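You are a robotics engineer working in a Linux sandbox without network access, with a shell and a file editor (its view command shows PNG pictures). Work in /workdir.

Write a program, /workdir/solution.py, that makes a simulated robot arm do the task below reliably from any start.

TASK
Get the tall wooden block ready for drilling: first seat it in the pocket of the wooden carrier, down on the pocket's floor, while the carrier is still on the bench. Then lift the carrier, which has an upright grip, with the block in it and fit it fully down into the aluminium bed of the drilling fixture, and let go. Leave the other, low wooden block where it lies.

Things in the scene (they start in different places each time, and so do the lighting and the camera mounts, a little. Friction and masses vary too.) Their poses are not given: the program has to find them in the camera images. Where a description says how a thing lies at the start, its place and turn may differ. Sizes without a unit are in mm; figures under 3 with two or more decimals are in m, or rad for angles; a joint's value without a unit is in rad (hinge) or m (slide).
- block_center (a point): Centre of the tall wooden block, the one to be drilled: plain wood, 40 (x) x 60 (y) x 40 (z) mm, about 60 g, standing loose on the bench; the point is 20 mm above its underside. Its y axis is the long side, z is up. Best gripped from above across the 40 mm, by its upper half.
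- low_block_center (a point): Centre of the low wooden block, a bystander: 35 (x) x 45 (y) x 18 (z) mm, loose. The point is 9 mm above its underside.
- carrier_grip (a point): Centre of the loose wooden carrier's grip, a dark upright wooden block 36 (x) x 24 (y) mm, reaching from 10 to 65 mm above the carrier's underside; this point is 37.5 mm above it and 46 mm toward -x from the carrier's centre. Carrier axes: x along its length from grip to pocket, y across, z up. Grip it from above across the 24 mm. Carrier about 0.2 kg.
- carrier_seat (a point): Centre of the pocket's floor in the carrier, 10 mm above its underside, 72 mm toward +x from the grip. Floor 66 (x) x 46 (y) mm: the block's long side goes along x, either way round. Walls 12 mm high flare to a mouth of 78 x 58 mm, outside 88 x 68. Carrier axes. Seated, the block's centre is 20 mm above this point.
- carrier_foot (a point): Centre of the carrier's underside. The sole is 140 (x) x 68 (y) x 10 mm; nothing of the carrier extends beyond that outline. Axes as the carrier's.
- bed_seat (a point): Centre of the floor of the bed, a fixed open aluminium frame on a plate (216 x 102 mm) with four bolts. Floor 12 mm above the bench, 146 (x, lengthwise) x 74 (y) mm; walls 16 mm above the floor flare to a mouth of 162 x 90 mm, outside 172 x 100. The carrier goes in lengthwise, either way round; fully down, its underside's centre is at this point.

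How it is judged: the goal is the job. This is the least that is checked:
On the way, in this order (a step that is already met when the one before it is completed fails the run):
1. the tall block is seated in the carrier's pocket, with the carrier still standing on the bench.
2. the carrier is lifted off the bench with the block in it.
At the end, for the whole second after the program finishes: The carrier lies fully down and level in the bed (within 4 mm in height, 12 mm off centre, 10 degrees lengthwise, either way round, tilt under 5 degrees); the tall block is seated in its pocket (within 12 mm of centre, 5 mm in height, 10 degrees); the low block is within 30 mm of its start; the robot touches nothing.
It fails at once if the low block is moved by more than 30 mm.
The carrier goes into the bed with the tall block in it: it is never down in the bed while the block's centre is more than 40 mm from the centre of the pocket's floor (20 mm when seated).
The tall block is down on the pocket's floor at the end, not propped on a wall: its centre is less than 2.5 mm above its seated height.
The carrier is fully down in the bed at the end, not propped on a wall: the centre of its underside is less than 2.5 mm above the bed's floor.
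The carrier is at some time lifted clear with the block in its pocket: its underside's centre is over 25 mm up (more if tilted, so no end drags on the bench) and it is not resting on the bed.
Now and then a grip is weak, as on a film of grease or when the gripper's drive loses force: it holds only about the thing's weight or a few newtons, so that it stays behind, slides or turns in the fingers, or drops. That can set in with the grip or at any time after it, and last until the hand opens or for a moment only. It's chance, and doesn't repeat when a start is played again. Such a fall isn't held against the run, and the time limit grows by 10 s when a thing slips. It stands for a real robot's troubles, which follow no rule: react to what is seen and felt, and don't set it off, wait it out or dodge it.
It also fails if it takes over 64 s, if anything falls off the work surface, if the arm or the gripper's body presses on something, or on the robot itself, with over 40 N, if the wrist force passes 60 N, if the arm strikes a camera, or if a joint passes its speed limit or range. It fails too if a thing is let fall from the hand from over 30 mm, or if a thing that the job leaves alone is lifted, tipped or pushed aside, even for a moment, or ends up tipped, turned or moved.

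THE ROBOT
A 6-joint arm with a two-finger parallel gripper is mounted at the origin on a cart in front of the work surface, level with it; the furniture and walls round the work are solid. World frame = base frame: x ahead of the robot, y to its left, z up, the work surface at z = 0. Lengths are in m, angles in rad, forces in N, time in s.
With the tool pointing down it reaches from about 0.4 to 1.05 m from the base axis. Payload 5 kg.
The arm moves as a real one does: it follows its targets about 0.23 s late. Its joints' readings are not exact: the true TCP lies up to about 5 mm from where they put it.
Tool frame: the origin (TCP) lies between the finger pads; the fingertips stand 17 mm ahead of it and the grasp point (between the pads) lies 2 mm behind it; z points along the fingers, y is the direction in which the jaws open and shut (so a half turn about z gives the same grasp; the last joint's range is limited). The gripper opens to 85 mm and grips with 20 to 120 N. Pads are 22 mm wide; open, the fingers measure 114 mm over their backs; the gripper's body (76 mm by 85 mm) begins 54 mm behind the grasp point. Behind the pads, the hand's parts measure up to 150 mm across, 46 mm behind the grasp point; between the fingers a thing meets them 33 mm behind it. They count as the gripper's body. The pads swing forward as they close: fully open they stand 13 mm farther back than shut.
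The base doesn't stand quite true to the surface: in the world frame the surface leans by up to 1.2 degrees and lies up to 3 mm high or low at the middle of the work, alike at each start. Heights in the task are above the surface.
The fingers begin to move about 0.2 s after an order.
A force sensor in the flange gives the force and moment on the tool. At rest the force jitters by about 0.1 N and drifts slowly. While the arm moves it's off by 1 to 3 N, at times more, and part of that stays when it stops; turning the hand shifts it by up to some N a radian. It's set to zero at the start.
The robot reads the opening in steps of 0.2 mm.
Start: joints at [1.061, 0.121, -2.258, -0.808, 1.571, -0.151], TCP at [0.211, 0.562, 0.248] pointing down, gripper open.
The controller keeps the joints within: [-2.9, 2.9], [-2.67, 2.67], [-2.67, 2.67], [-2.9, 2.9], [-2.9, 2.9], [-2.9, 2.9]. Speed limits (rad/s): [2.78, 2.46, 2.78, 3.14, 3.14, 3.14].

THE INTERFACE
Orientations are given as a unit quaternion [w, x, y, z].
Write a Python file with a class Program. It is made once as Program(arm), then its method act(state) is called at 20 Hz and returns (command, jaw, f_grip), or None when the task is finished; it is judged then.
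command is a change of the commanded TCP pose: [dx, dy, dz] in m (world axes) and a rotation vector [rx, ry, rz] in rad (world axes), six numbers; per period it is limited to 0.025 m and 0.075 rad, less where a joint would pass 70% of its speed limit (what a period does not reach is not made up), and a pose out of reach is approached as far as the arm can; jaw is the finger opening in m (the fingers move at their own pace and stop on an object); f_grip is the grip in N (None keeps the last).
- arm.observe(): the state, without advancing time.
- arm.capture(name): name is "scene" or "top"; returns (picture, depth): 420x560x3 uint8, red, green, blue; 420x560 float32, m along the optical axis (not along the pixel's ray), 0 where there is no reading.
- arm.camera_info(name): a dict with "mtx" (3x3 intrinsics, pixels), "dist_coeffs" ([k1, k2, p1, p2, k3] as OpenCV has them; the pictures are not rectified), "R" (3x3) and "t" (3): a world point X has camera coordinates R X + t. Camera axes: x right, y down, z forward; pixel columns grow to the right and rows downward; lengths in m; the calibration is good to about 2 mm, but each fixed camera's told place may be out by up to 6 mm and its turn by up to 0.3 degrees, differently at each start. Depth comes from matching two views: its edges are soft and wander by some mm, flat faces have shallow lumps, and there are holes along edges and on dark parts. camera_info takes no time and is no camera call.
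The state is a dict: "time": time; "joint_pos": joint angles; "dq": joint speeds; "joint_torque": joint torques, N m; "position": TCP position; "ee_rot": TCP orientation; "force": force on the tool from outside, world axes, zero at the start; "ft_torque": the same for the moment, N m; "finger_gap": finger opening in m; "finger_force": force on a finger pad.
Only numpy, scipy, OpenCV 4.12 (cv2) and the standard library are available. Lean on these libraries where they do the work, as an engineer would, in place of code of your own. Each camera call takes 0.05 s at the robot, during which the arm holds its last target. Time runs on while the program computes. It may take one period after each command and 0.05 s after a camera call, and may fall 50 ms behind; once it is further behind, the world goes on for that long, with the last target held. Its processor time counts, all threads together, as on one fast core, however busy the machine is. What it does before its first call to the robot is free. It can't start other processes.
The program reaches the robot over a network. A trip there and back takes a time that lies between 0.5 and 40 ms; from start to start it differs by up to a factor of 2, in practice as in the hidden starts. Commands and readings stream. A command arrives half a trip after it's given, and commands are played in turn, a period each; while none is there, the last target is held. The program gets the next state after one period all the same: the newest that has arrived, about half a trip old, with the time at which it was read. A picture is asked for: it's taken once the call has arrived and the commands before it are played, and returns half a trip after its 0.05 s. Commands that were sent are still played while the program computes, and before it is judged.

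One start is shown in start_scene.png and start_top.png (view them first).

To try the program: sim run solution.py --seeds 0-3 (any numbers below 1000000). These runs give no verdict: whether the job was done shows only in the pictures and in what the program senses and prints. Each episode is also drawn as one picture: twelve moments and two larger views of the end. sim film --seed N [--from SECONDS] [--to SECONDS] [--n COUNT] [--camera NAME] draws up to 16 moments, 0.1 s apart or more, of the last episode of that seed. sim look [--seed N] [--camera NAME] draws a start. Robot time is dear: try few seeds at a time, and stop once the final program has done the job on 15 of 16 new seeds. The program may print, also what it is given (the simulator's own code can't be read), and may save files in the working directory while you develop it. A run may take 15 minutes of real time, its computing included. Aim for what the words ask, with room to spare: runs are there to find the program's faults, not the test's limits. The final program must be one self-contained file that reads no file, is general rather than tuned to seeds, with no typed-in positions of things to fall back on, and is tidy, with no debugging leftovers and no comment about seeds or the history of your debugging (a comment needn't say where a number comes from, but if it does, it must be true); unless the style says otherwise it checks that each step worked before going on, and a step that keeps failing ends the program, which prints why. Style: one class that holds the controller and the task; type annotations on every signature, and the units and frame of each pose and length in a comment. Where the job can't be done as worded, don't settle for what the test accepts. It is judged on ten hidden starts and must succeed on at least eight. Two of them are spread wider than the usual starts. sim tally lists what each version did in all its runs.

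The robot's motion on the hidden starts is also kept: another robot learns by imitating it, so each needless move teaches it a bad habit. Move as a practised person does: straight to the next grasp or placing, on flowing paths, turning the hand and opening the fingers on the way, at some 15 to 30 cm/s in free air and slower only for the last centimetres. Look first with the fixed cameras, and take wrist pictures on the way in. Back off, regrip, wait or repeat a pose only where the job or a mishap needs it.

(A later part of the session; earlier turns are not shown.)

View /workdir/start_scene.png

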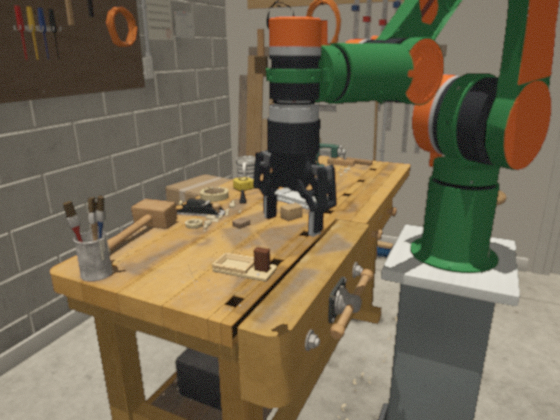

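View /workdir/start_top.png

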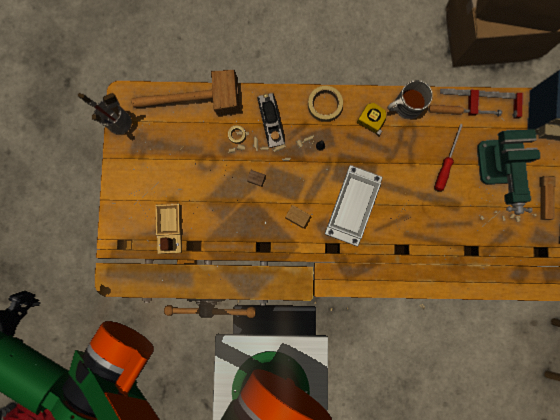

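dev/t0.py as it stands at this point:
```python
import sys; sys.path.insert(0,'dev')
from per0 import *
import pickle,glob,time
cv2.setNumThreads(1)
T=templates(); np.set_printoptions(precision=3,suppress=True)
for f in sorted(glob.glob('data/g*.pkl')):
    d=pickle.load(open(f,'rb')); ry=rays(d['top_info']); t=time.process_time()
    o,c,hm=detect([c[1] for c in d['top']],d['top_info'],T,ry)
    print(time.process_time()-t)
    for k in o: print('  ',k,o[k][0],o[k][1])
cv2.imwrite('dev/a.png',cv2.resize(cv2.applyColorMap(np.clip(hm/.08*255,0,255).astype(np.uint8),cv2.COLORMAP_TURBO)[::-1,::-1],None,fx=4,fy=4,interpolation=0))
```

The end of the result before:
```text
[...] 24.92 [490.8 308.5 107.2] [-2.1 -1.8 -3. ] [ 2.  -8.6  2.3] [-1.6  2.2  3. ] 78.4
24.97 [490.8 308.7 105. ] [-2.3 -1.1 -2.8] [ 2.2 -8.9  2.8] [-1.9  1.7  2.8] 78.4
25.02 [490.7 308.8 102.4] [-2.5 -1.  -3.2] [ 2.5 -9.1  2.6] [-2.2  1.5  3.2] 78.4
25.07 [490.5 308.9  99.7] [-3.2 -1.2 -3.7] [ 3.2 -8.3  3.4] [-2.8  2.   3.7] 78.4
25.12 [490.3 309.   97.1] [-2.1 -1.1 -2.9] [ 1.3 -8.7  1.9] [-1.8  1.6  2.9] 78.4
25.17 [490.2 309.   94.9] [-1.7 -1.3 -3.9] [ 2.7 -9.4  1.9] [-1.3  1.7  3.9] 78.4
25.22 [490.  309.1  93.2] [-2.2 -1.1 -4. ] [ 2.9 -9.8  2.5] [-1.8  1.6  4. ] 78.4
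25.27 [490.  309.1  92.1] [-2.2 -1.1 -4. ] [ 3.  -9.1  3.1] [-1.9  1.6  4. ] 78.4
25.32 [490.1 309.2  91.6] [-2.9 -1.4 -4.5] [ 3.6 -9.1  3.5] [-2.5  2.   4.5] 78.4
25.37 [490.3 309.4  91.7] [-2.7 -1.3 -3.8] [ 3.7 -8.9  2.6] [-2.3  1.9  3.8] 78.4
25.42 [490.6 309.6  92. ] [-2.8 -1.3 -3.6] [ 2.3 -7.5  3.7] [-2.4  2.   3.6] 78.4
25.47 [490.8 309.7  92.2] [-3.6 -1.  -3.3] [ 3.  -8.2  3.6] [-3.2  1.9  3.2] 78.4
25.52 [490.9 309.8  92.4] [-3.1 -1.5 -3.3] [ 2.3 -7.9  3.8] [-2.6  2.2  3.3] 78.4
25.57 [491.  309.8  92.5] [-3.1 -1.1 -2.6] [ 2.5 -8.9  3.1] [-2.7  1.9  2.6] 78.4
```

```bash
cd /workdir; cat > dev/kin.py <<'E'
import pickle,glob,numpy as np
from scipy import optimize
L=sum([pickle.load(open(f,'rb'))['log'] for f in glob.glob('data/e*.pkl')],[])
q=np.array([l['joint_pos'] for l in L]);p=np.array([l['position'] for l in L])
r=p[:,0]*np.cos(q[:,0])+p[:,1]*np.sin(q[:,0]); print('lat',(-p[:,0]*np.sin(q[:,0])+p[:,1]*np.cos(q[:,0])).mean())
a=q[:,1];b=q[:,1]-q[:,2];c=b+q[:,3]
print(c.min(),c.max())
def fk(x,a,b,c): return x[0]*np.sin(a)+x[1]*np.sin(b)+x[2]*np.sin(c)+x[3]*np.cos(c), x[4]+x[0]*np.cos(a)+x[1]*np.cos(b)+x[2]*np.cos(c)-x[3]*np.sin(c)
s=optimize.least_squares(lambda x:np.concatenate(fk(x,a,b,c))-np.r_[r,p[:,2]],[.5,.5,.1,.2,.2]);print(s.x,s.fun.std())
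for A in np.arange(-.4,1.1,.1):
    R,Z=fk(s.x,A,A+2.67,np.pi/2); print(round(A,1),np.hypot(R,.09).round(3),Z.round(3))
E
python3 dev/kin.py
```

```text
lat 0.0884427872695067
1.5511710912318466 1.576662450435533
[0.41563811 0.41327634 0.2575348  0.21450283 0.34905131] 4.320619440299663e-06
-0.4 0.422 0.251
-0.3 0.432 0.235
-0.2 0.441 0.218
-0.1 0.449 0.201
-0.0 0.454 0.182
0.1 0.458 0.163
0.2 0.46 0.144
0.3 0.46 0.124
0.4 0.458 0.105
0.5 0.454 0.086
0.6 0.448 0.068
0.7 0.441 0.05
0.8 0.432 0.033
0.9 0.421 0.017
1.0 0.409 0.002
```

```bash
cd /workdir; cat > solution.py <<'E'
"""Seat the tall block in the carrier, then fit the loaded carrier into the fixture's bed.

Units: m, rad, s, N, N m. Frames:
  world   the robot's base frame, in which it reports and is commanded.
  bench   the world as the top camera sees it, levelled so that the bench top is z = 0.
  thing   origin at the centre of a thing's underside, x along its length, z up.
  hand    origin at the TCP, y along the jaws' travel, z up the tool (against the fingers).
A pose is [x, y, z, yaw, pitch, roll] (m, intrinsic ZYX rad) of a thing or of the hand, in the
bench frame. The camera's error in placing the bench frame is measured by sighting the round
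cap of the wrist, and is taken off every command.
"""
from collections import deque
from collections.abc import Callable, Generator
from typing import Any

import cv2
import numpy as np
from scipy import fft, ndimage, optimize
from scipy.spatial.transform import Rotation

Array = np.ndarray
Steps = Generator[Array, None, Any]  # yields one command per period, returns an outcome
Watch = Callable[[], str | None]  # tells why a motion must stop, or None to go on

# Level faces, m, thing frame: centre x, length, width, height, hole's length, hole's width.
FACES = {
    "block": [(0, 0.060, 0.040, 0.040, 0, 0)],
    "carrier": [(0, 0.140, 0.068, 0.010, 0, 0), (0.026, 0.088, 0.068, 0.022, 0.072, 0.052),
                (-0.046, 0.036, 0.024, 0.065, 0, 0)],
    "bed": [(0, 0.216, 0.102, 0.012, 0, 0), (0, 0.172, 0.100, 0.028, 0.154, 0.082)],
}
FACES["loaded"] = FACES["carrier"] + [(0.026, 0.060, 0.040, 0.050, 0, 0)]
# Outlines of the lit faces, m, thing frame: centre x, length, width, height, and +1 if the lit
# face lies inside the outline, -1 if outside.
OUTLINES = {
    "block": [(0, 0.060, 0.040, 0.040, 1)],
    "carrier": [(0.026, 0.066, 0.046, 0.010, 1), (0.026, 0.078, 0.058, 0.022, -1),
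                (0.026, 0.088, 0.068, 0.022, 1), (-0.044, 0.052, 0.068, 0.010, 1)],
    "bed": [(0, 0.146, 0.074, 0.012, 1), (0, 0.162, 0.090, 0.028, -1),
            (0, 0.216, 0.102, 0.012, 1)],
}
OUTLINES["loaded"] = OUTLINES["carrier"][1:]
SEAT = np.array([0.026, 0, 0.010])  # m, carrier frame: centre of the pocket's floor
BED_SEAT = np.array([0, 0, 0.012])  # m, bed frame: centre of its floor
LOADED_TOP = np.array([0.026, 0, 0.050])  # m, carrier frame: centre of the seated block's top
GRASP = {"block": np.array([0, 0, 0.034]), "carrier": np.array([-0.046, 0, 0.048])}  # TCP, m, thing frame
WIDTH = {"block": 0.040, "carrier": 0.024}  # m, between the pads
OPENING = {"block": 0.068, "carrier": 0.060}  # m, of the jaws round it
GRIP = {"block": 50.0, "carrier": 100.0}  # N
WALL = {"block": 0.012, "carrier": 0.016}  # m, height of the walls that it goes down between
SOFT_GRIP = 20.0  # N: lets a thing that hangs askew turn flat as it is set down

# The height map of the part of the bench within reach: m, bench frame.
CELL = 0.004
MAP_ORIGIN = np.array([0.28, -0.576])
MAP_SHAPE = (160, 288)
DEPTH_BLUR = 0.0045  # m, softness of edges in the depth picture

# The robot, m.
CAP_HEIGHT, CAP_RADIUS = 0.287, 0.0336  # the wrist's cap, on the hand's z axis
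ARM_SIDE = 0.0884  # the arm's plane from the base axis
WRIST_BACK = 0.2575  # joint 4 lies this far inward of the TCP, with the tool pointing down
SHOULDER_LEVEL = 0.1345  # TCP height at which joint 4 is level with the shoulder
FOLDED = 0.197  # shoulder to joint 4, with the elbow just short of its limit
FULL_OPENING = 0.085
WRIST_RANGE = 2.75  # rad, of the last joint, with a margin
TOOL_IN_HAND = Rotation.from_euler("x", np.pi)
DRIFT_LEVER = 0.033  # m: the force sensor's drift shows in the moment at this lever

PERIOD = 0.05  # s
LAG = 5  # periods that the arm is behind its commands
TRAVEL, VERTICAL, ENTER, TOUCH = 0.27, 0.13, 0.015, 0.006  # m/s
TURN = 1.1  # rad/s
BLEND = 11  # periods over which a corner of a path is rounded
CLEARANCE = 0.022  # m, under a carried thing
ATTEMPTS = 5
TIME_LIMIT, SLIP_TIME = 60.0, 10.0  # s


class Program:
    """Finds the things, does the job, and after a mishap looks again and goes on from there."""

    def __init__(self, arm: Any) -> None:
        cv2.setNumThreads(1)
        self.arm = arm
        cells = np.moveaxis(np.indices(MAP_SHAPE), 0, -1)
        self.grid = MAP_ORIGIN + (cells + 0.5) * CELL  # m, bench frame: x, y of each map cell
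        self.templates = {name: self.make_templates(name) for name in FACES}
        self.cameras: dict[str, dict[str, Array]] = {}  # posed in the bench frame, once levelled
        self.tilt = Rotation.identity()  # world point = tilt * bench point + rise - error
        self.rise = np.zeros(3)  # m, world frame
        self.error = np.zeros(3)  # m, world frame: the hand as seen less the hand as reported
        self.applied_error = np.zeros(3)  # m, world frame: the part of it eased in so far
        self.fixed = np.zeros(MAP_SHAPE)  # m, bench frame: height map of all that stays put
        self.things: dict[str, Array] = {}  # poses
        self.target = np.zeros(6)  # the hand's commanded pose
        self.sent = (np.zeros(3), Rotation.identity())  # the same for the TCP: m, world frame
        self.held = np.eye(4)  # m: the held thing's frame in the hand frame
        self.jaw, self.grip = FULL_OPENING, GRIP["block"]  # m, N
        self.state: dict[str, Any] = {}
        self.wrenches: deque[Array] = deque(maxlen=16)  # N and N m, world axes, newest last
        self.unloaded = 0.0  # N m: moment about the jaws' axis that means an empty hand
        self.deadline = TIME_LIMIT  # s
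        self.steps = self.job()

    def act(self, state: dict[str, Any]) -> tuple[Array, float, float] | None:
        self.state = state
        self.wrenches.append(np.r_[state["force"], state["ft_torque"]])
        try:
            return next(self.steps), self.jaw, self.grip
        except StopIteration:
            print(f"Done after {state['time']:.1f} s.")
        except RuntimeError as reason:
            print(f"Stopped after {state['time']:.1f} s: {reason}.")
        return None

    # ------------------------------------------------------------------ the task

    def job(self) -> Steps:
        self.first_look()
        for attempt in range(ATTEMPTS):
            mishap = None if self.block_is_seated() else (yield from self.seat_block())
            mishap = mishap or (yield from self.fit_carrier())
            if not mishap:
                return
            print(f"{self.state['time']:.1f} s: {mishap}; looking again.")
            yield from self.look_again()
            if self.block_is_seated() and self.carrier_is_in_bed():
                return
            if self.state["time"] > self.deadline - 8:
                raise RuntimeError(f"no time is left to try again after {mishap}")
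        raise RuntimeError(f"{ATTEMPTS} attempts failed, the last as {mishap}")

    def seat_block(self) -> Steps:
        """Returns what went wrong, or None with the open hand round the seated block."""
        if self.carrier_is_in_bed():
            raise RuntimeError("the carrier lies in the bed without the block")
        mishap = yield from self.pick("block", self.approach("block"))
        return mishap or (yield from self.place("block", self.shifted(self.things["carrier"], SEAT)))

    def fit_carrier(self) -> Steps:
        """Returns what went wrong, or None with the hand clear of the finished job."""
        grasp = self.grasp_pose("carrier")
        beside = np.linalg.norm(grasp[:3] - self.target[:3]) < 0.09
        # From the seated block the open fingers slide straight along the carrier to its grip.
        legs = [(grasp, VERTICAL)] if beside else self.approach("carrier")
        mishap = yield from self.pick("carrier", legs)
        mishap = mishap or (yield from self.place("carrier", self.shifted(self.things["bed"], BED_SEAT)))
        if mishap:
            return mishap
        yield from self.follow(self.plan([(self.raised(self.target, 0.07), VERTICAL)]))
        if not self.sees_block(self.things["carrier"]):
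            return "the block is not seen at its height in the bed"
        yield from self.pause(LAG)
        return None

    def approach(self, name: str) -> list[tuple[Array, float]]:
        """Legs that bring the open hand down on a thing."""
        grasp = self.grasp_pose(name)
        cramped = np.hypot(*grasp[:2]) < self.inner_reach(grasp[2] + 0.02)
        self.jaw = FULL_OPENING if cramped else OPENING[name]
        above = self.shifted(grasp, np.array([0, 0, 0.07]))
        return [(above, TRAVEL), (self.shifted(grasp, np.array([0, 0, 0.015])), 0.1), (grasp, 0.06)]

    def pick(self, name: str, legs: list[tuple[Array, float]]) -> Steps:
        """Moves along the legs and grips; returns what went wrong, or None."""
        path = self.plan(legs)
        sighting = max(len(path) - 14, 0) if len(legs) > 1 else 0
        mishap = yield from self.follow(path[:sighting], self.bumped)
        if sighting and not mishap:
            self.sight_hand()
        mishap = mishap or (yield from self.follow(path[sighting:], self.bumped))
        if mishap:
            return mishap
        self.jaw, self.grip = 0.0, GRIP[name]
        yield from self.pause(LAG + 2)
        self.unloaded = self.pad_moment(2)
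        self.sight_hand(ease_in=False)
        for _ in range(25):
            if self.state["finger_force"] > self.grip / 2 or self.slipped(name):
                break
            yield from self.pause(1)
        if abs(self.state["finger_gap"] - WIDTH[name]) > 0.004:
            return f"the jaws did not close on the {name}"
        # The pads centre and square the thing; along them it stays where it was seen.
        hand, thing = self.matrix(self.hand_pose()), self.matrix(self.things[name])
        relative = np.linalg.inv(hand) @ thing
        grasp = (relative @ np.r_[GRASP[name], 1])[:3] * [1, 0, 1]
        _, pitch, _ = Rotation.from_matrix(relative[:3, :3]).as_euler("ZYX")
        turn = Rotation.from_euler("ZY", [0 if relative[0, 0] > 0 else np.pi, pitch])
        self.held[:3, :3], self.held[:3, 3] = turn.as_matrix(), grasp - turn.apply(GRASP[name])
        if name == "carrier" and not self.sees_block(self.things[name], if_hidden=True):
            return "the block is not seen at its height in the pocket"
        return None

    def place(self, name: str, seat: Array) -> Steps:
        """Carries the held thing to the pose `seat`, either way round, fits it and lets go."""
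        start = self.target
        goal = self.handiest([self.holding(seat), self.holding(self.half_turned(seat))])
        height = self.highest_under(name, start, goal) + CLEARANCE - self.held[2, 3]
        hover = self.raised(goal, WALL[name] + 0.012)
        height = max(height, hover[2] + 0.005, start[2] + 0.04)
        path = self.plan([(self.raised(start, height - start[2]), VERTICAL),
                          (self.raised(goal, height - goal[2]), TRAVEL), (hover, 0.1),
                          (self.raised(goal, 0.003), ENTER), (self.raised(goal, -0.006), TOUCH)])
        arrival = np.flatnonzero(path[:, 2] > hover[2] - 0.001)[-1] + 2
        mishap = yield from self.carry(name, path[:arrival])
        if not mishap:
            self.sight_hand()
            if name == "carrier" and not self.sees_block(self.held_pose()):
                mishap = "the carrier is askew in the hand or has lost the block"
        if not mishap:
            mishap = yield from self.insert(name, path[arrival:], goal[2])
        elif not self.slipped(name):
            yield from self.set_down(name, start)
        self.things[name] = self.held_pose()
        if name == "block" and not mishap:
            self.things["block"] = seat
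        yield from self.let_go(name)
        return mishap

    def carry(self, name: str, path: Array) -> Steps:
        """Follows the path while the thing is held well; returns what went wrong, or None."""
        clear = self.hand_pose()[2] + 0.015  # m, bench frame: TCP height with the thing aloft
        for index, pose in enumerate(path):
            yield self.command(pose)
            mishap = self.slipped(name) or (index > 3 * LAG and self.bumped())
            aloft = self.hand_pose()[2] > clear
            if not mishap and name == "carrier" and aloft and self.pad_moment(3) < self.unloaded + 0.04:
                if self.sees_block(self.held_pose()):
                    self.unloaded = self.pad_moment(3) - 0.09
                else:
                    mishap = "the carrier turned in the fingers"
            if mishap:
                self.deadline += SLIP_TIME if self.slipped(name) else 0
                self.halt()
                return mishap
        return None

    def insert(self, name: str, path: Array, floor: float) -> Steps:
        """Lowers the thing until it stands on its seat, giving way to the flared walls.

        `floor` is the TCP height (m, bench frame) at which it should. Returns what went wrong,
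        or None.
        """
        rest = np.mean(list(self.wrenches)[-3:], axis=0)[:3]  # N, world axes

        def touched() -> str | None:
            force = self.state["force"] - rest
            if force[2] > 3.5:
                return "touched"
            if force[2] < 1.5:
                rest[:] += 0.1 * force
            return self.slipped(name)

        stuck_at = np.inf  # m above the floor
        for _ in range(6):
            outcome = yield from self.follow(path, touched)
            outcome = outcome or (yield from self.pause(LAG, touched))
            if outcome != "touched":
                return outcome or f"the {name} met no floor"
            gap = self.hand_pose()[2] - floor
            if gap < 0.003:
                return None
            if gap > stuck_at - 0.001:
                break
            stuck_at = gap
            yield from self.pause(2)
            push = (self.state["force"] - rest)[:2]
            aside = self.target.copy()
            aside[:2] += 0.002 * push / max(np.linalg.norm(push), 0.5)
            yield from self.follow(np.linspace(self.target, self.raised(aside, 0.0005), 3)[1:])
            yield from self.pause(LAG + 1)
            path = self.plan([(self.raised(aside, floor - 0.006 - aside[2]), TOUCH)], blend=3)
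        if gap < 0.0045:
            return None
        yield from self.press_down(name, floor)
        return f"the {name} stopped {gap * 1000:.0f} mm above its seat"

    def set_down(self, name: str, origin: Array) -> Steps:
        """Puts a badly held thing on the nearest free spot on the way back to the pose `origin`."""
        origin = self.raised(origin, self.target[2] - origin[2])
        for spot in np.linspace(self.target, origin, 30):
            if self.highest_under(name, spot, spot) < 0.008:
                break
        if np.linalg.norm(spot - self.target) > 0.001:
            yield from self.follow(self.plan([(spot, 0.15)]), lambda: self.slipped(name))
        if not self.slipped(name):
            yield from self.press_down(name, -self.held[2, 3])

    def press_down(self, name: str, floor: float) -> Steps:
        """Lowers the thing in a soft grip until it stands, at most to TCP height `floor` (m)."""
        self.grip = SOFT_GRIP
        yield from self.pause(LAG)
        rest = min(wrench[2] for wrench in self.wrenches)  # N
        path = self.plan([(self.raised(self.target, floor + 0.001 - self.target[2]), 0.02)], blend=5)
        yield from self.follow(
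            path, lambda: "standing" if self.state["force"][2] > rest + 10 else self.slipped(name))

    def let_go(self, name: str) -> Steps:
        self.jaw = OPENING[name]
        for _ in range(20):
            yield from self.pause(1)
            if self.state["finger_force"] < 1 and self.state["finger_gap"] > WIDTH[name] + 0.002:
                return
        raise RuntimeError("the gripper does not open")

    def look_again(self) -> Steps:
        """Swings the empty hand out of the top camera's way and finds block and carrier anew."""
        if self.jaw == 0:
            yield from self.let_go("block")
        bearings = [np.arctan2(pose[1], pose[0]) for pose in (self.things["block"], self.things["carrier"])]
        now = np.arctan2(self.target[1], self.target[0])
        bearing = min((max(bearings) + 0.65, min(bearings) - 0.65), key=lambda side: abs(side - now))
        up = self.raised(self.target, max(0.13 - self.target[2], 0.02))
        aside = np.array([0.47 * np.cos(bearing), 0.47 * np.sin(bearing), 0.17, up[3] + bearing - now, 0, 0])
        yield from self.follow(self.plan([(up, VERTICAL), (aside, TRAVEL)]))
        picture, depth = self.capture_top()
        heights = self.height_map(depth)
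        moved = np.clip(heights - self.fixed, 0, None)
        moved[(heights > 0.12) | (self.fixed > 0.035)] = 0
        kind = min(("carrier", "loaded"), key=lambda kind: self.match(kind, moved)[1])
        carrier = self.locate(kind, moved, heights, self.fixed, picture, True)
        under = np.maximum(self.fixed, self.render("carrier", carrier, self.grid))
        moved = np.clip(heights - under, 0, moved)
        block = self.locate("block", moved, heights, under, picture, True)
        self.things.update(block=block, carrier=carrier)

    def block_is_seated(self) -> bool:
        return self.rests_at(self.things["block"], self.shifted(self.things["carrier"], SEAT))

    def carrier_is_in_bed(self) -> bool:
        return self.rests_at(self.things["carrier"], self.shifted(self.things["bed"], BED_SEAT))

    @staticmethod
    def rests_at(pose: Array, seat: Array) -> bool:
        """Whether a thing's pose is that of its seat, either way round."""
        off = pose - seat
        return bool(np.hypot(*off[:2]) < 0.007 and abs(off[2]) < 0.004 and abs(np.sin(off[3])) < 0.15)

    # ------------------------------------------------------------------ feeling

    def slipped(self, name: str) -> str | None:
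        return f"the {name} slipped out" if self.state["finger_gap"] < WIDTH[name] - 0.005 else None

    def bumped(self) -> str | None:
        jolt = np.linalg.norm(self.wrenches[-1][:3] - self.wrenches[max(len(self.wrenches) - 7, 0)][:3])
        return "the hand met something" if jolt > 10 else None

    def pad_moment(self, count: int) -> float:
        """Moment about the jaws' axis that tips the carrier's pocket down, N m, over `count` readings."""
        wrench = np.mean(list(self.wrenches)[-count:], axis=0)
        moment = wrench[3:] + DRIFT_LEVER * np.cross([0, 0, 1], wrench[:3])
        carrier_yaw = self.things["carrier"][3] if self.jaw or not self.state["finger_force"] else self.held_pose()[3]
        return float(moment[:2] @ [-np.sin(carrier_yaw), np.cos(carrier_yaw)])

    # ------------------------------------------------------------------ poses

    @staticmethod
    def matrix(pose: Array) -> Array:
        frame = np.eye(4)
        frame[:3, :3], frame[:3, 3] = Rotation.from_euler("ZYX", pose[3:]).as_matrix(), pose[:3]
        return frame

    @staticmethod
    def pose_of(frame: Array) -> Array:
        return np.r_[frame[:3, 3], Rotation.from_matrix(frame[:3, :3]).as_euler("ZYX")]

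    @staticmethod
    def shifted(pose: Array, offset: Array) -> Array:
        """The pose moved by `offset`, m, in its own frame."""
        return np.r_[pose[:3] + Rotation.from_euler("ZYX", pose[3:]).apply(offset), pose[3:]]

    @staticmethod
    def raised(pose: Array, height: float) -> Array:
        """The pose moved up by `height`, m, in the bench frame."""
        return pose + [0, 0, height, 0, 0, 0]

    @staticmethod
    def half_turned(pose: Array) -> Array:
        return pose * [1, 1, 1, 1, -1, -1] + [0, 0, 0, np.pi, 0, 0]

    @staticmethod
    def inner_reach(height: Array | float) -> Array:
        """Least distance of the TCP from the base axis at a height, m, with the tool pointing down."""
        folded = np.sqrt(np.clip(FOLDED ** 2 - (height - SHOULDER_LEVEL) ** 2, 0, None))
        return np.hypot(ARM_SIDE, WRIST_BACK + folded)

    def hand_pose(self) -> Array:
        """Where the hand is now, by its joints and the last sighting."""
        turn = self.tilt.inv() * Rotation.from_quat(self.state["ee_rot"], scalar_first=True) * TOOL_IN_HAND
        place = self.tilt.inv().apply(self.state["position"] + self.error - self.rise)
        return np.r_[place, turn.as_euler("ZYX")]

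    def held_pose(self) -> Array:
        return self.pose_of(self.matrix(self.hand_pose()) @ self.held)

    def holding(self, pose: Array) -> Array:
        """The hand pose that puts the held thing at `pose`."""
        return self.pose_of(self.matrix(pose) @ np.linalg.inv(self.held))

    def grasp_pose(self, name: str) -> Array:
        grasp = self.shifted(self.things[name], GRASP[name])
        return self.handiest([grasp, self.half_turned(grasp)])

    def handiest(self, poses: list[Array]) -> Array:
        """Of equivalent hand poses, the one in reach that takes the least turning."""
        def cost(pose: Array) -> float:
            radius = np.hypot(*pose[:2])
            wrist = abs(np.arctan2(pose[1], pose[0]) - np.arcsin(ARM_SIDE / radius) - pose[3])
            return (abs(pose[3] - self.target[3]) + 0.25 * wrist + 100 * (wrist > WRIST_RANGE)
                    + 500 * max(float(self.inner_reach(pose[2] + 0.02)) - radius, 0))

        return min((pose + [0, 0, 0, 2 * np.pi * turns, 0, 0] for pose in poses for turns in (-2, -1, 0, 1)), key=cost)

    def highest_under(self, name: str, start: Array, end: Array) -> float:
        """Height (m, bench frame) of the highest thing that the load passes over between two hand poses."""
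        heights = self.fixed
        if name == "block":
            heights = np.maximum(heights, self.render("carrier", self.things["carrier"], self.grid))
        _, length, width, *_ = FACES[name][0]
        corners = np.array([[-1, -1], [-1, 1], [1, 1], [1, -1]]) * [length / 2 + 0.012, width / 2 + 0.012]
        swept = np.zeros(MAP_SHAPE, np.uint8)
        for pose in self.leg(start, end, 20):
            frame = self.matrix(pose) @ self.held
            cells = (corners @ frame[:2, :2].T + frame[:2, 3] - MAP_ORIGIN) / CELL
            cv2.fillConvexPoly(swept, cells[:, ::-1].astype(np.int32), 1)
        return float(heights[swept > 0].max(initial=0))

    # ------------------------------------------------------------------ moving

    def leg(self, start: Array, end: Array, count: int) -> Array:
        """`count` hand poses on the line to `end`, bowed outward where it is too near the base."""
        share = np.linspace(0, 1, count + 1)[1:]
        poses = start + share[:, None] * (end - start)
        radius = np.hypot(poses[:, 0], poses[:, 1])
        lack = np.clip(self.inner_reach(poses[:, 2]) - radius, 0, None)
        arch = 4 * share * (1 - share)
        bow = np.max(lack / np.maximum(arch, 0.5)) * arch if np.hypot(*(end - start)[:2]) > 0.1 else 0
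        poses[:, :2] *= (1 + np.maximum(bow, lack) / radius)[:, None]
        return poses

    def plan(self, legs: list[tuple[Array, float]], blend: int = BLEND) -> Array:
        """One hand pose per period through the legs (end pose, m/s), with the corners rounded."""
        path = self.target[None]
        for end, speed in legs:
            change = end - path[-1]
            duration = max(np.linalg.norm(change[:3]) / speed, np.linalg.norm(change[3:]) / TURN)
            path = np.vstack([path, self.leg(path[-1], end, max(int(np.ceil(duration / PERIOD)), 1))])
        window = np.hanning(blend + 2)[1:-1]
        path = np.pad(path, ((blend // 2, blend // 2), (0, 0)), "edge")
        return ndimage.convolve1d(path, window / window.sum(), axis=0, mode="nearest")[1:]

    def command(self, pose: Array) -> Array:
        """The change of the TCP's commanded pose (m and rad, world axes) that takes the hand to `pose`."""
        self.applied_error += np.clip(self.error - self.applied_error, -0.0012, 0.0012)
        place = self.tilt.apply(pose[:3]) + self.rise - self.applied_error
        turn = self.tilt * Rotation.from_euler("ZYX", pose[3:]) * TOOL_IN_HAND
        change = np.r_[place - self.sent[0], (turn * self.sent[1].inv()).as_rotvec()]
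        change /= max(1, np.linalg.norm(change[:3]) / 0.024, np.linalg.norm(change[3:]) / 0.07)
        self.sent = (self.sent[0] + change[:3], Rotation.from_rotvec(change[3:]) * self.sent[1])
        self.target = pose
        return change

    def follow(self, path: Array, watch: Watch | None = None) -> Steps:
        """Plays the hand poses; returns the watch's reason for stopping short, or None."""
        for pose in path:
            yield self.command(pose)
            reason = watch() if watch else None
            if reason:
                self.halt(back_up=True)
                return reason
        return None

    def pause(self, periods: int, watch: Watch | None = None) -> Steps:
        return (yield from self.follow(np.tile(self.target, (periods, 1)), watch))

    def halt(self, back_up: bool = False) -> None:
        """Stops descending: the part of a descent that the arm has yet to play is taken back."""
        if back_up:
            self.target = self.raised(self.target, max(self.hand_pose()[2] - self.target[2], 0))

    # ------------------------------------------------------------------ seeing

    def first_look(self) -> None:
        """Levels the cameras on the bench and finds the things."""
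        for name in ("top", "scene"):
            camera = dict(self.arm.camera_info(name))
            pixels = np.indices((560, 420), np.float32).T.reshape(-1, 1, 2)
            rays = cv2.undistortPoints(pixels, camera["mtx"], camera["dist_coeffs"]).reshape(420, 560, 2)
            camera["rays"] = np.dstack([rays, np.ones((420, 560), np.float32)])
            self.cameras[name] = camera
        picture, depth = self.capture_top()
        self.tilt, self.rise = self.level("top", depth)
        self.level("scene", self.arm.capture("scene")[1])
        heights = self.height_map(depth)
        rest, flat = heights.copy(), np.zeros(MAP_SHAPE)
        for name in ("bed", "carrier", "block"):
            self.things[name] = self.locate(name, rest, rest, flat, picture, False)
            footprint = self.render(name, self.things[name], self.grid) > 0.002
            rest[ndimage.binary_dilation(footprint, iterations=3)] = 0
        self.fixed = np.maximum(cv2.blur(rest, (2, 2)), self.render("bed", self.things["bed"], self.grid))
        self.sent = (self.state["position"], Rotation.from_quat(self.state["ee_rot"], scalar_first=True))
        self.target = self.hand_pose()

    def capture_top(self) -> tuple[Array, Array]:
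        """The last of three top pictures, and their mean depth (m, 0 where unknown)."""
        shots = [self.arm.capture("top") for _ in range(3)]
        depths = np.array([depth for _, depth in shots])
        count = np.count_nonzero(depths, axis=0)
        return shots[-1][0], np.where(count > 1, depths.sum(axis=0) / np.maximum(count, 1), 0)

    def points(self, name: str, depth: Array, window: tuple[slice, slice] = np.s_[:, :]) -> Array:
        """The points (m, in the frame that the camera is posed in) of a window's pixels; NaN in holes."""
        camera = self.cameras[name]
        depth = np.where(depth[window] > 0, depth[window], np.nan)
        return (camera["rays"][window] * depth[..., None] - camera["t"]) @ camera["R"]

    def project(self, name: str, points: Array) -> Array:
        """Column and row of points given in m, bench frame."""
        camera = self.cameras[name]
        local = points @ camera["R"].T + camera["t"]
        plane = local[..., :2] / local[..., 2:]
        square = np.sum(plane ** 2, axis=-1, keepdims=True)
        k1, k2 = camera["dist_coeffs"][:2]
        return plane * (1 + square * (k1 + square * k2)) * np.diag(camera["mtx"])[:2] + camera["mtx"][:2, 2]

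    def window(self, name: str, centre: Array, radius: float) -> tuple[slice, slice]:
        """The rows and columns that show a ball (m, bench frame)."""
        camera = self.cameras[name]
        size = radius * camera["mtx"][0, 0] / (camera["R"] @ centre + camera["t"])[2]
        column, row = self.project(name, centre)
        return tuple(slice(int(max(middle - size, 0)), int(max(middle + size, 0))) for middle in (row, column))

    def level(self, name: str, depth: Array) -> tuple[Rotation, Array]:
        """Poses a camera in the bench frame; returns that frame's turn and origin (m) in the world."""
        points = self.points(name, depth, np.s_[::2, ::2]).reshape(-1, 3)
        cells = (points[:, :2] - MAP_ORIGIN) / CELL
        points = points[np.all((cells > 0) & (cells < MAP_SHAPE), axis=1) & (abs(points[:, 2]) < 0.025)]
        if len(points) < 500:
            raise RuntimeError(f"the {name} camera does not see the bench")
        design = np.c_[points[:, :2], np.ones(len(points))]
        on_bench = np.ones(len(points), bool)
        for band in (0.010, 0.006, 0.005, 0.005, 0.005):
            plane = np.linalg.lstsq(design[on_bench], points[on_bench, 2], rcond=None)[0]
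            on_bench = abs(points[:, 2] - design @ plane) < band
        tilt, rise = Rotation.from_rotvec([plane[1], -plane[0], 0]), np.array([0, 0, plane[2]])
        camera = self.cameras[name]
        camera["R"], camera["t"] = camera["R"] @ tilt.as_matrix(), camera["R"] @ rise + camera["t"]
        return tilt, rise

    def height_map(self, depth: Array) -> Array:
        """Height (m, bench frame) of each map cell; an unseen cell takes its nearest neighbour's."""
        points = self.points("top", depth).reshape(-1, 3)
        cells = (points[:, :2] - MAP_ORIGIN) / CELL
        inside = np.all((cells > 0) & (cells < MAP_SHAPE), axis=1) & (abs(points[:, 2] - 0.07) < 0.13)
        index = np.ravel_multi_index(cells[inside].astype(int).T, MAP_SHAPE)
        size = np.prod(MAP_SHAPE)
        count = np.bincount(index, minlength=size).reshape(MAP_SHAPE)
        total = np.bincount(index, np.maximum(points[inside, 2], -0.003), size).reshape(MAP_SHAPE)
        nearest = ndimage.distance_transform_edt(count == 0, return_distances=False, return_indices=True)
        return (total / np.maximum(count, 1))[tuple(nearest)]

    def render(self, name: str, pose: Array, grid: Array) -> Array:
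        """Heights of a thing at the x, y of `grid`, 0 beside it; m, bench frame."""
        axes = Rotation.from_euler("ZYX", pose[3:]).as_matrix()
        x, y = grid[..., 0] - pose[0], grid[..., 1] - pose[1]
        heights = np.zeros(x.shape)
        for centre, length, width, height, hole_length, hole_width in FACES[name]:
            z = (height - x * axes[0, 2] - y * axes[1, 2]) / axes[2, 2]
            along = abs(x * axes[0, 0] + y * axes[1, 0] + z * axes[2, 0] - centre)
            across = abs(x * axes[0, 1] + y * axes[1, 1] + z * axes[2, 1])
            inset = np.minimum(length / 2 - along, width / 2 - across)
            if hole_length:
                inset = np.minimum(inset, np.maximum(along - hole_length / 2, across - hole_width / 2))
            heights += np.clip(inset / CELL + 0.5, 0, 1) * np.clip(z + pose[2] - heights, 0, None)
        return heights

    def make_templates(self, name: str) -> list[tuple[float, Array, Array, float]]:
        """For each yaw (rad): the spectra of a thing's height map and of its surroundings, and its energy."""
        grid = self.grid - self.grid[MAP_SHAPE[0] // 2, MAP_SHAPE[1] // 2]
        templates = []
        for yaw in np.radians(np.arange(0, 180 if len(FACES[name]) < 3 else 360, 10)):
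            sharp = self.render(name, np.array([0, 0, 0, yaw, 0, 0]), grid)
            region = ndimage.distance_transform_edt(sharp < 0.004) <= 3
            heights = cv2.GaussianBlur(sharp, (0, 0), DEPTH_BLUR / CELL) * region
            spectra = [fft.rfft2(fft.ifftshift(layer).astype(np.float32)).conj() for layer in (heights, region)]
            templates.append((yaw, *spectra, float(np.sum(heights ** 2))))
        return templates

    def match(self, name: str, heights: Array) -> tuple[Array, float]:
        """The level pose at which a thing best explains a height map, and the share left unexplained."""
        linear, square = (fft.rfft2(layer.astype(np.float32)) for layer in (heights, heights ** 2))
        best_pose, best = np.zeros(6), np.inf
        for yaw, shape, region, energy in self.templates[name]:
            misfit = fft.irfft2(square * region - 2 * linear * shape)[10:-10, 10:-10] / energy + 1
            row, column = np.unravel_index(misfit.argmin(), misfit.shape)
            if misfit[row, column] < best:
                best_pose, best = np.r_[self.grid[row + 10, column + 10], 0, yaw, 0, 0], misfit[row, column]
        return best_pose, float(best)

    def locate(self, name: str, search: Array, heights: Array, under: Array, picture: Array,
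               may_lean: bool) -> Array:
        """A thing's pose: sought in the map `search`, fitted to `heights` over `under`, then to the picture."""
        pose, misfit = self.match(name, search)
        if misfit > 0.5:
            raise RuntimeError(f"the {name} is not found")
        if may_lean:
            pose = self.fit_heights(name, pose, heights, under, [0, 1, 2, 3, 4, 5])
            if np.hypot(*pose[4:]) < 0.06:
                pose[4:] = 0
        else:
            pose = self.fit_heights(name, pose, heights, under, [0, 1, 3])
        return self.fit_outlines(name, pose, picture)

    def fit_heights(self, name: str, pose: Array, heights: Array, under: Array, free: list[int]) -> Array:
        """Refines the `free` elements of a pose so that the thing's blurred shape fits the height map."""
        reach = int(np.hypot(*FACES[name][0][1:3]) / 2 / CELL) + 5
        patch = tuple(slice(max(cell - reach, 0), cell + reach + 1)
                      for cell in ((pose[:2] - MAP_ORIGIN) / CELL).astype(int))
        units = np.diag([0.001, 0.001, 0.001, 0.02, 0.02, 0.02])[free]

        def misfit(step: Array) -> Array:
            shape = np.maximum(self.render(name, pose + step @ units, self.grid[patch]), under[patch])
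            return (cv2.GaussianBlur(shape, (0, 0), DEPTH_BLUR / CELL) - heights[patch]).ravel() / 0.004

        fit = optimize.least_squares(misfit, np.zeros(len(free)), loss="soft_l1", ftol=1e-3, max_nfev=25)
        return pose + fit.x @ units

    def fit_outlines(self, name: str, pose: Array, picture: Array) -> Array:
        """Refines x, y and yaw so that the colour of the thing's lit faces ends at their outlines."""
        edges, inward, faces = [], [], []  # m, thing frame
        for centre, length, width, height, side in OUTLINES[name]:
            middle, half = np.array([centre, 0, height]), np.array([length, width, 0]) / 2
            for axis in (0, 1):
                for along in np.linspace(-0.85, 0.85, int(half[1 - axis] / 0.003)):
                    for sign in (-1, 1):
                        spot = np.roll([sign, along], axis)
                        edges.append(middle + half * [*spot, 0])
                        inward.append(-np.eye(3)[axis] * sign * side * 0.002)
                        if side > 0:
                            faces.append(middle + half * [*spot, 0] * 0.7)
        axes = Rotation.from_euler("ZYX", pose[3:])
        columns, rows = np.round(self.project("top", pose[:3] + axes.apply(faces))).astype(int).T
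        colours = picture[rows.clip(0, 419), columns.clip(0, 559)].astype(np.float32)
        brightness = colours.sum(axis=1)
        colour = np.median(colours[brightness >= np.percentile(brightness, 60)], axis=0)
        window = self.window("top", pose[:3], 0.16)
        unlike = np.minimum(np.linalg.norm(picture[window] - colour, axis=2) / np.linalg.norm(colour), 0.3)
        probes = axes.apply(np.vstack([np.add(edges, inward), np.subtract(edges, inward)]))
        spread = np.array([0.005, 0.005, min(0.008 / FACES[name][0][1], 0.1)])  # m, m, rad

        def contrast(steps: Array) -> Array:
            x, y, yaw = (steps * spread).T[..., None]
            spots = np.stack(np.broadcast_arrays(x + probes[:, 0] - yaw * probes[:, 1],
                                                 y + probes[:, 1] + yaw * probes[:, 0], probes[:, 2]), -1)
            pixels = self.project("top", pose[:3] + spots) - [window[1].start, window[0].start]
            inside, outside = np.hsplit(cv2.remap(unlike, pixels.astype(np.float32), None, cv2.INTER_LINEAR), 2)
            return np.mean(outside - inside, axis=1)

        best = np.zeros(3)
        for count, size in ((7, 1.0), (5, 0.3), (3, 0.08)):
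            steps = best + (np.indices((count,) * 3).reshape(3, -1).T / (count - 1) * 2 - 1) * size
            best = steps[np.argmax(contrast(steps) - 0.005 * np.sum(steps ** 2, axis=1))]
        return pose + np.insert(best * spread, [2, 3, 3], 0)

    def sight_hand(self, ease_in: bool = True) -> None:
        """Measures the top camera's error here from the wrist's cap.

        With `ease_in` the hand then moves to make up for it; without, it stays where it is.
        """
        picture, depth = self.arm.capture("top")
        self.state = self.arm.observe()
        cap = self.matrix(self.shifted(self.hand_pose(), np.array([0, 0, CAP_HEIGHT])))
        window = self.window("top", cap[:3, 3], 0.065)
        points = (self.points("top", depth, window) - cap[:3, 3]) @ cap[:3, :3]  # m, hand axes, from the cap
        middle = (np.hypot(points[..., 0], points[..., 1]) < 0.02) & (abs(points[..., 2]) < 0.02)
        if middle.sum() < 50:
            print("The wrist's cap is out of sight; going on with the last sighting.")
            return
        colour = np.median(picture[window][middle], axis=0)
        alike = np.linalg.norm(picture[window] - colour, axis=2) < 0.2 * np.linalg.norm(colour)
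        disc = cv2.morphologyEx(ndimage.binary_fill_holes(alike).astype(np.uint8), cv2.MORPH_OPEN,
                                cv2.getStructuringElement(cv2.MORPH_ELLIPSE, (19, 19)))
        labels = ndimage.label(disc)[0]
        disc = labels == max(np.bincount(labels[middle]).argmax(), 1)
        inner = ndimage.binary_erosion(disc, iterations=5) & np.isfinite(points[..., 2])
        if inner.sum() < 50:
            print("The wrist's cap is not recognised; going on with the last sighting.")
            return
        camera = self.cameras["top"]
        eye = (-camera["t"] @ camera["R"] - cap[:3, 3]) @ cap[:3, :3]
        rays = camera["rays"][window][disc] @ camera["R"] @ cap[:3, :3]
        face = eye + rays * ((np.median(points[inner, 2]) - eye[2]) / rays[:, 2:])
        if abs(np.sqrt(2 * np.sum(face.var(axis=0))) - CAP_RADIUS) > 0.002:
            print("The wrist's cap is partly hidden; going on with the last sighting.")
            return
        offset = cap[:3, :3] @ face.mean(axis=0)  # m, bench axes
        self.error = self.error + self.tilt.apply(offset)
        if not ease_in:
            self.applied_error += self.tilt.apply(offset)
            self.target = self.target + np.r_[offset, 0, 0, 0]

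    def sees_block(self, carrier: Array, if_hidden: bool = False) -> bool:
        """Whether the scene camera sees the block's top where a carrier at this pose would have it."""
        return True
E
cat > dev/t1.py <<'E'
import sys; sys.path.insert(0,'.')
import solution as S, numpy as np, cv2, pickle, glob, time
np.set_printoptions(precision=1,suppress=True,linewidth=200)
class Arm:
    def __init__(s,d): s.d=d; s.i=0
    def camera_info(s,n): return s.d[n+'_info']
    def capture(s,n): s.i+=1; return s.d[n][s.i%len(s.d[n])]
class P(S.Program):
    def match(s,n,h):
        r=super().match(n,h); s.m=r; return r
    def fit_outlines(s,n,p,pic):
        q=super().fit_outlines(n,p,pic); k=np.array([1e3,1e3,57.3])
        print('  %8s %.2f'%(n,s.m[1]),q[[0,1,3]]*k,'coarse',(s.m[0]-q)[[0,1,3]]*k,'depth',(p-q)[[0,1,3]]*k); s.pic=pic; return q
def tile(p,n,pose,pic,z=8,R=44):
    c=p.project('top',pose[:3]+[0,0,.02]).round().astype(int)-R
    im=cv2.resize(pic[c[1]:c[1]+2*R,c[0]:c[0]+2*R,::-1],None,fx=z,fy=z,interpolation=cv2.INTER_CUBIC)
    for cx,l,w,h,_ in S.OUTLINES[n]:
        pts=np.array([[cx+a*l/2,b*w/2,h,1] for a,b in((-1,-1),(-1,1),(1,1),(1,-1))])@p.matrix(pose).T
        cv2.polylines(im,[(((p.project('top',pts[:,:3])-c+.5)*z-.5)*16).astype(np.int32)],True,(255,0,0),1,cv2.LINE_AA,4)
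    return im
if __name__=='__main__':
  T={'block':[],'carrier':[],'bed':[]}
  for f in sorted(glob.glob('data/g*.pkl')):
    d=pickle.load(open(f,'rb')); p=P(Arm(d)); p.state=d['state']; t=time.process_time(); p.first_look(); print(time.process_time()-t)
    for n,(z,R) in zip(T,((8,16),(7,32),(5,44))): T[n].append(tile(p,n,p.things[n],p.pic,z,R))
  g=lambda t:cv2.resize(np.vstack([np.hstack(t[:4]),np.hstack(t[4:])]),(1600,800))
  cv2.imwrite('dev/a.png',np.vstack([g(T['block']),g(T['carrier'])])); cv2.imwrite('dev/b.png',g(T['bed']))
E
OMP_NUM_THREADS=1 python3 dev/t1.py
```

View /workdir/dev/a.png

View /workdir/dev/b.png

```text
       bed 0.10 [ 573.6 -353.4  164.2] coarse [ 0.4 -0.6 -4.2] depth [ 0.4 -0.4 -0.2]
   carrier 0.11 [421.7 297.1  92.2] coarse [-3.7  0.9  7.8] depth [0.  0.9 2. ]
     block 0.07 [ 568.1 -111.7  131.9] coarse [-2.1 -2.3 -1.8] depth [-0.9 -1.7  2.8]
0.13811863299999994
       bed 0.10 [ 534.7 -255.8  175.6] coarse [-0.7  1.8 -5.6] depth [-0.4 -0.4 -1.1]
   carrier 0.08 [556.2 277.  170.5] coarse [ 1.8  1.  -0.5] depth [2.4 0.9 0.1]
     block 0.04 [ 462.2 -101.5  109.1] coarse [-0.2 -0.5  0.9] depth [-0.9 -0.4  2.3]
0.14952875799999998
       bed 0.07 [535.1 298.4 159.9] coarse [ 2.9 -0.4  0.1] depth [0.4 0.7 1.4]
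   carrier 0.08 [ 478.2 -174.3   30.4] coarse [ 3.8  0.3 -0.4] depth [ 1.7 -1.3  0.9]
     block 0.07 [546.2  31.4  55.1] coarse [-0.2  2.6  4.9] depth [-0.3  1.3  5.3]
0.1541001689999999
       bed 0.06 [560.1 247.3  10.4] coarse [ 1.9 -1.3 -0.4] depth [ 0.8  0.3 -0.3]
   carrier 0.06 [ 550.  -316.5    8.9] coarse [ 4.  -1.5  1.1] depth [ 2.9 -1.7  1.9]
     block 0.03 [623.5 -62.4   9.5] coarse [2.5 0.4 0.5] depth [ 2.1 -0.4  1.5]
0.16116416199999994
       bed 0.09 [569.2 304.4 164.7] coarse [ 0.8 -2.4 -4.7] depth [ 0.  -0.4 -0.9]
   carrier 0.07 [ 501.9 -144.1  345.5] coarse [ 4.1 -1.9  4.5] depth [ 1.7 -1.7  1.1]
     block 0.04 [491.3 146.5 124.4] coarse [-1.3 -0.5  5.6] depth [-2.4  0.9  6.6]
0.17701817799999997
       bed 0.06 [ 531.3 -290.7  159. ] coarse [-1.3  0.7  1.1] depth [ 0.9  0.4 -0.3]
   carrier 0.11 [538.9 193.6 216.4] coarse [-0.9  4.4 -6.4] depth [ 0.   0.9 -2.1]
     block 0.15 [ 698.2 -108.3   75.5] coarse [ 3.8 -1.7 -5.5] depth [ 3.7 -0.4 -4.9]
0.17198737700000022
       bed 0.08 [514.2 356.1 172.1] coarse [-0.2  1.9 -2.1] depth [ 2.1  0.  -0.9]
   carrier 0.09 [ 509.2 -258.4  164.1] coarse [ 0.8  0.4 -4.1] depth [ 1.7 -2.6 -0.1]
     block 0.03 [426.8   3.8   8.7] coarse [-0.8 -1.8  1.3] depth [-0.7 -1.3 -1.5]
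0.1288700399999998
       bed 0.09 [ 448.7 -266.7   14.6] coarse [ 1.3  0.7 -4.6] depth [ 0.   0.4 -0.4]
   carrier 0.08 [462.9 168.5  96.3] coarse [ 3.1 -2.5  3.8] depth [ 2.4 -0.4  1.1]
     block 0.05 [619.6 -75.7  68. ] coarse [ 2.4  1.7 -8. ] depth [ 1.3  2.2 -6.6]
0.12213355699999973
```

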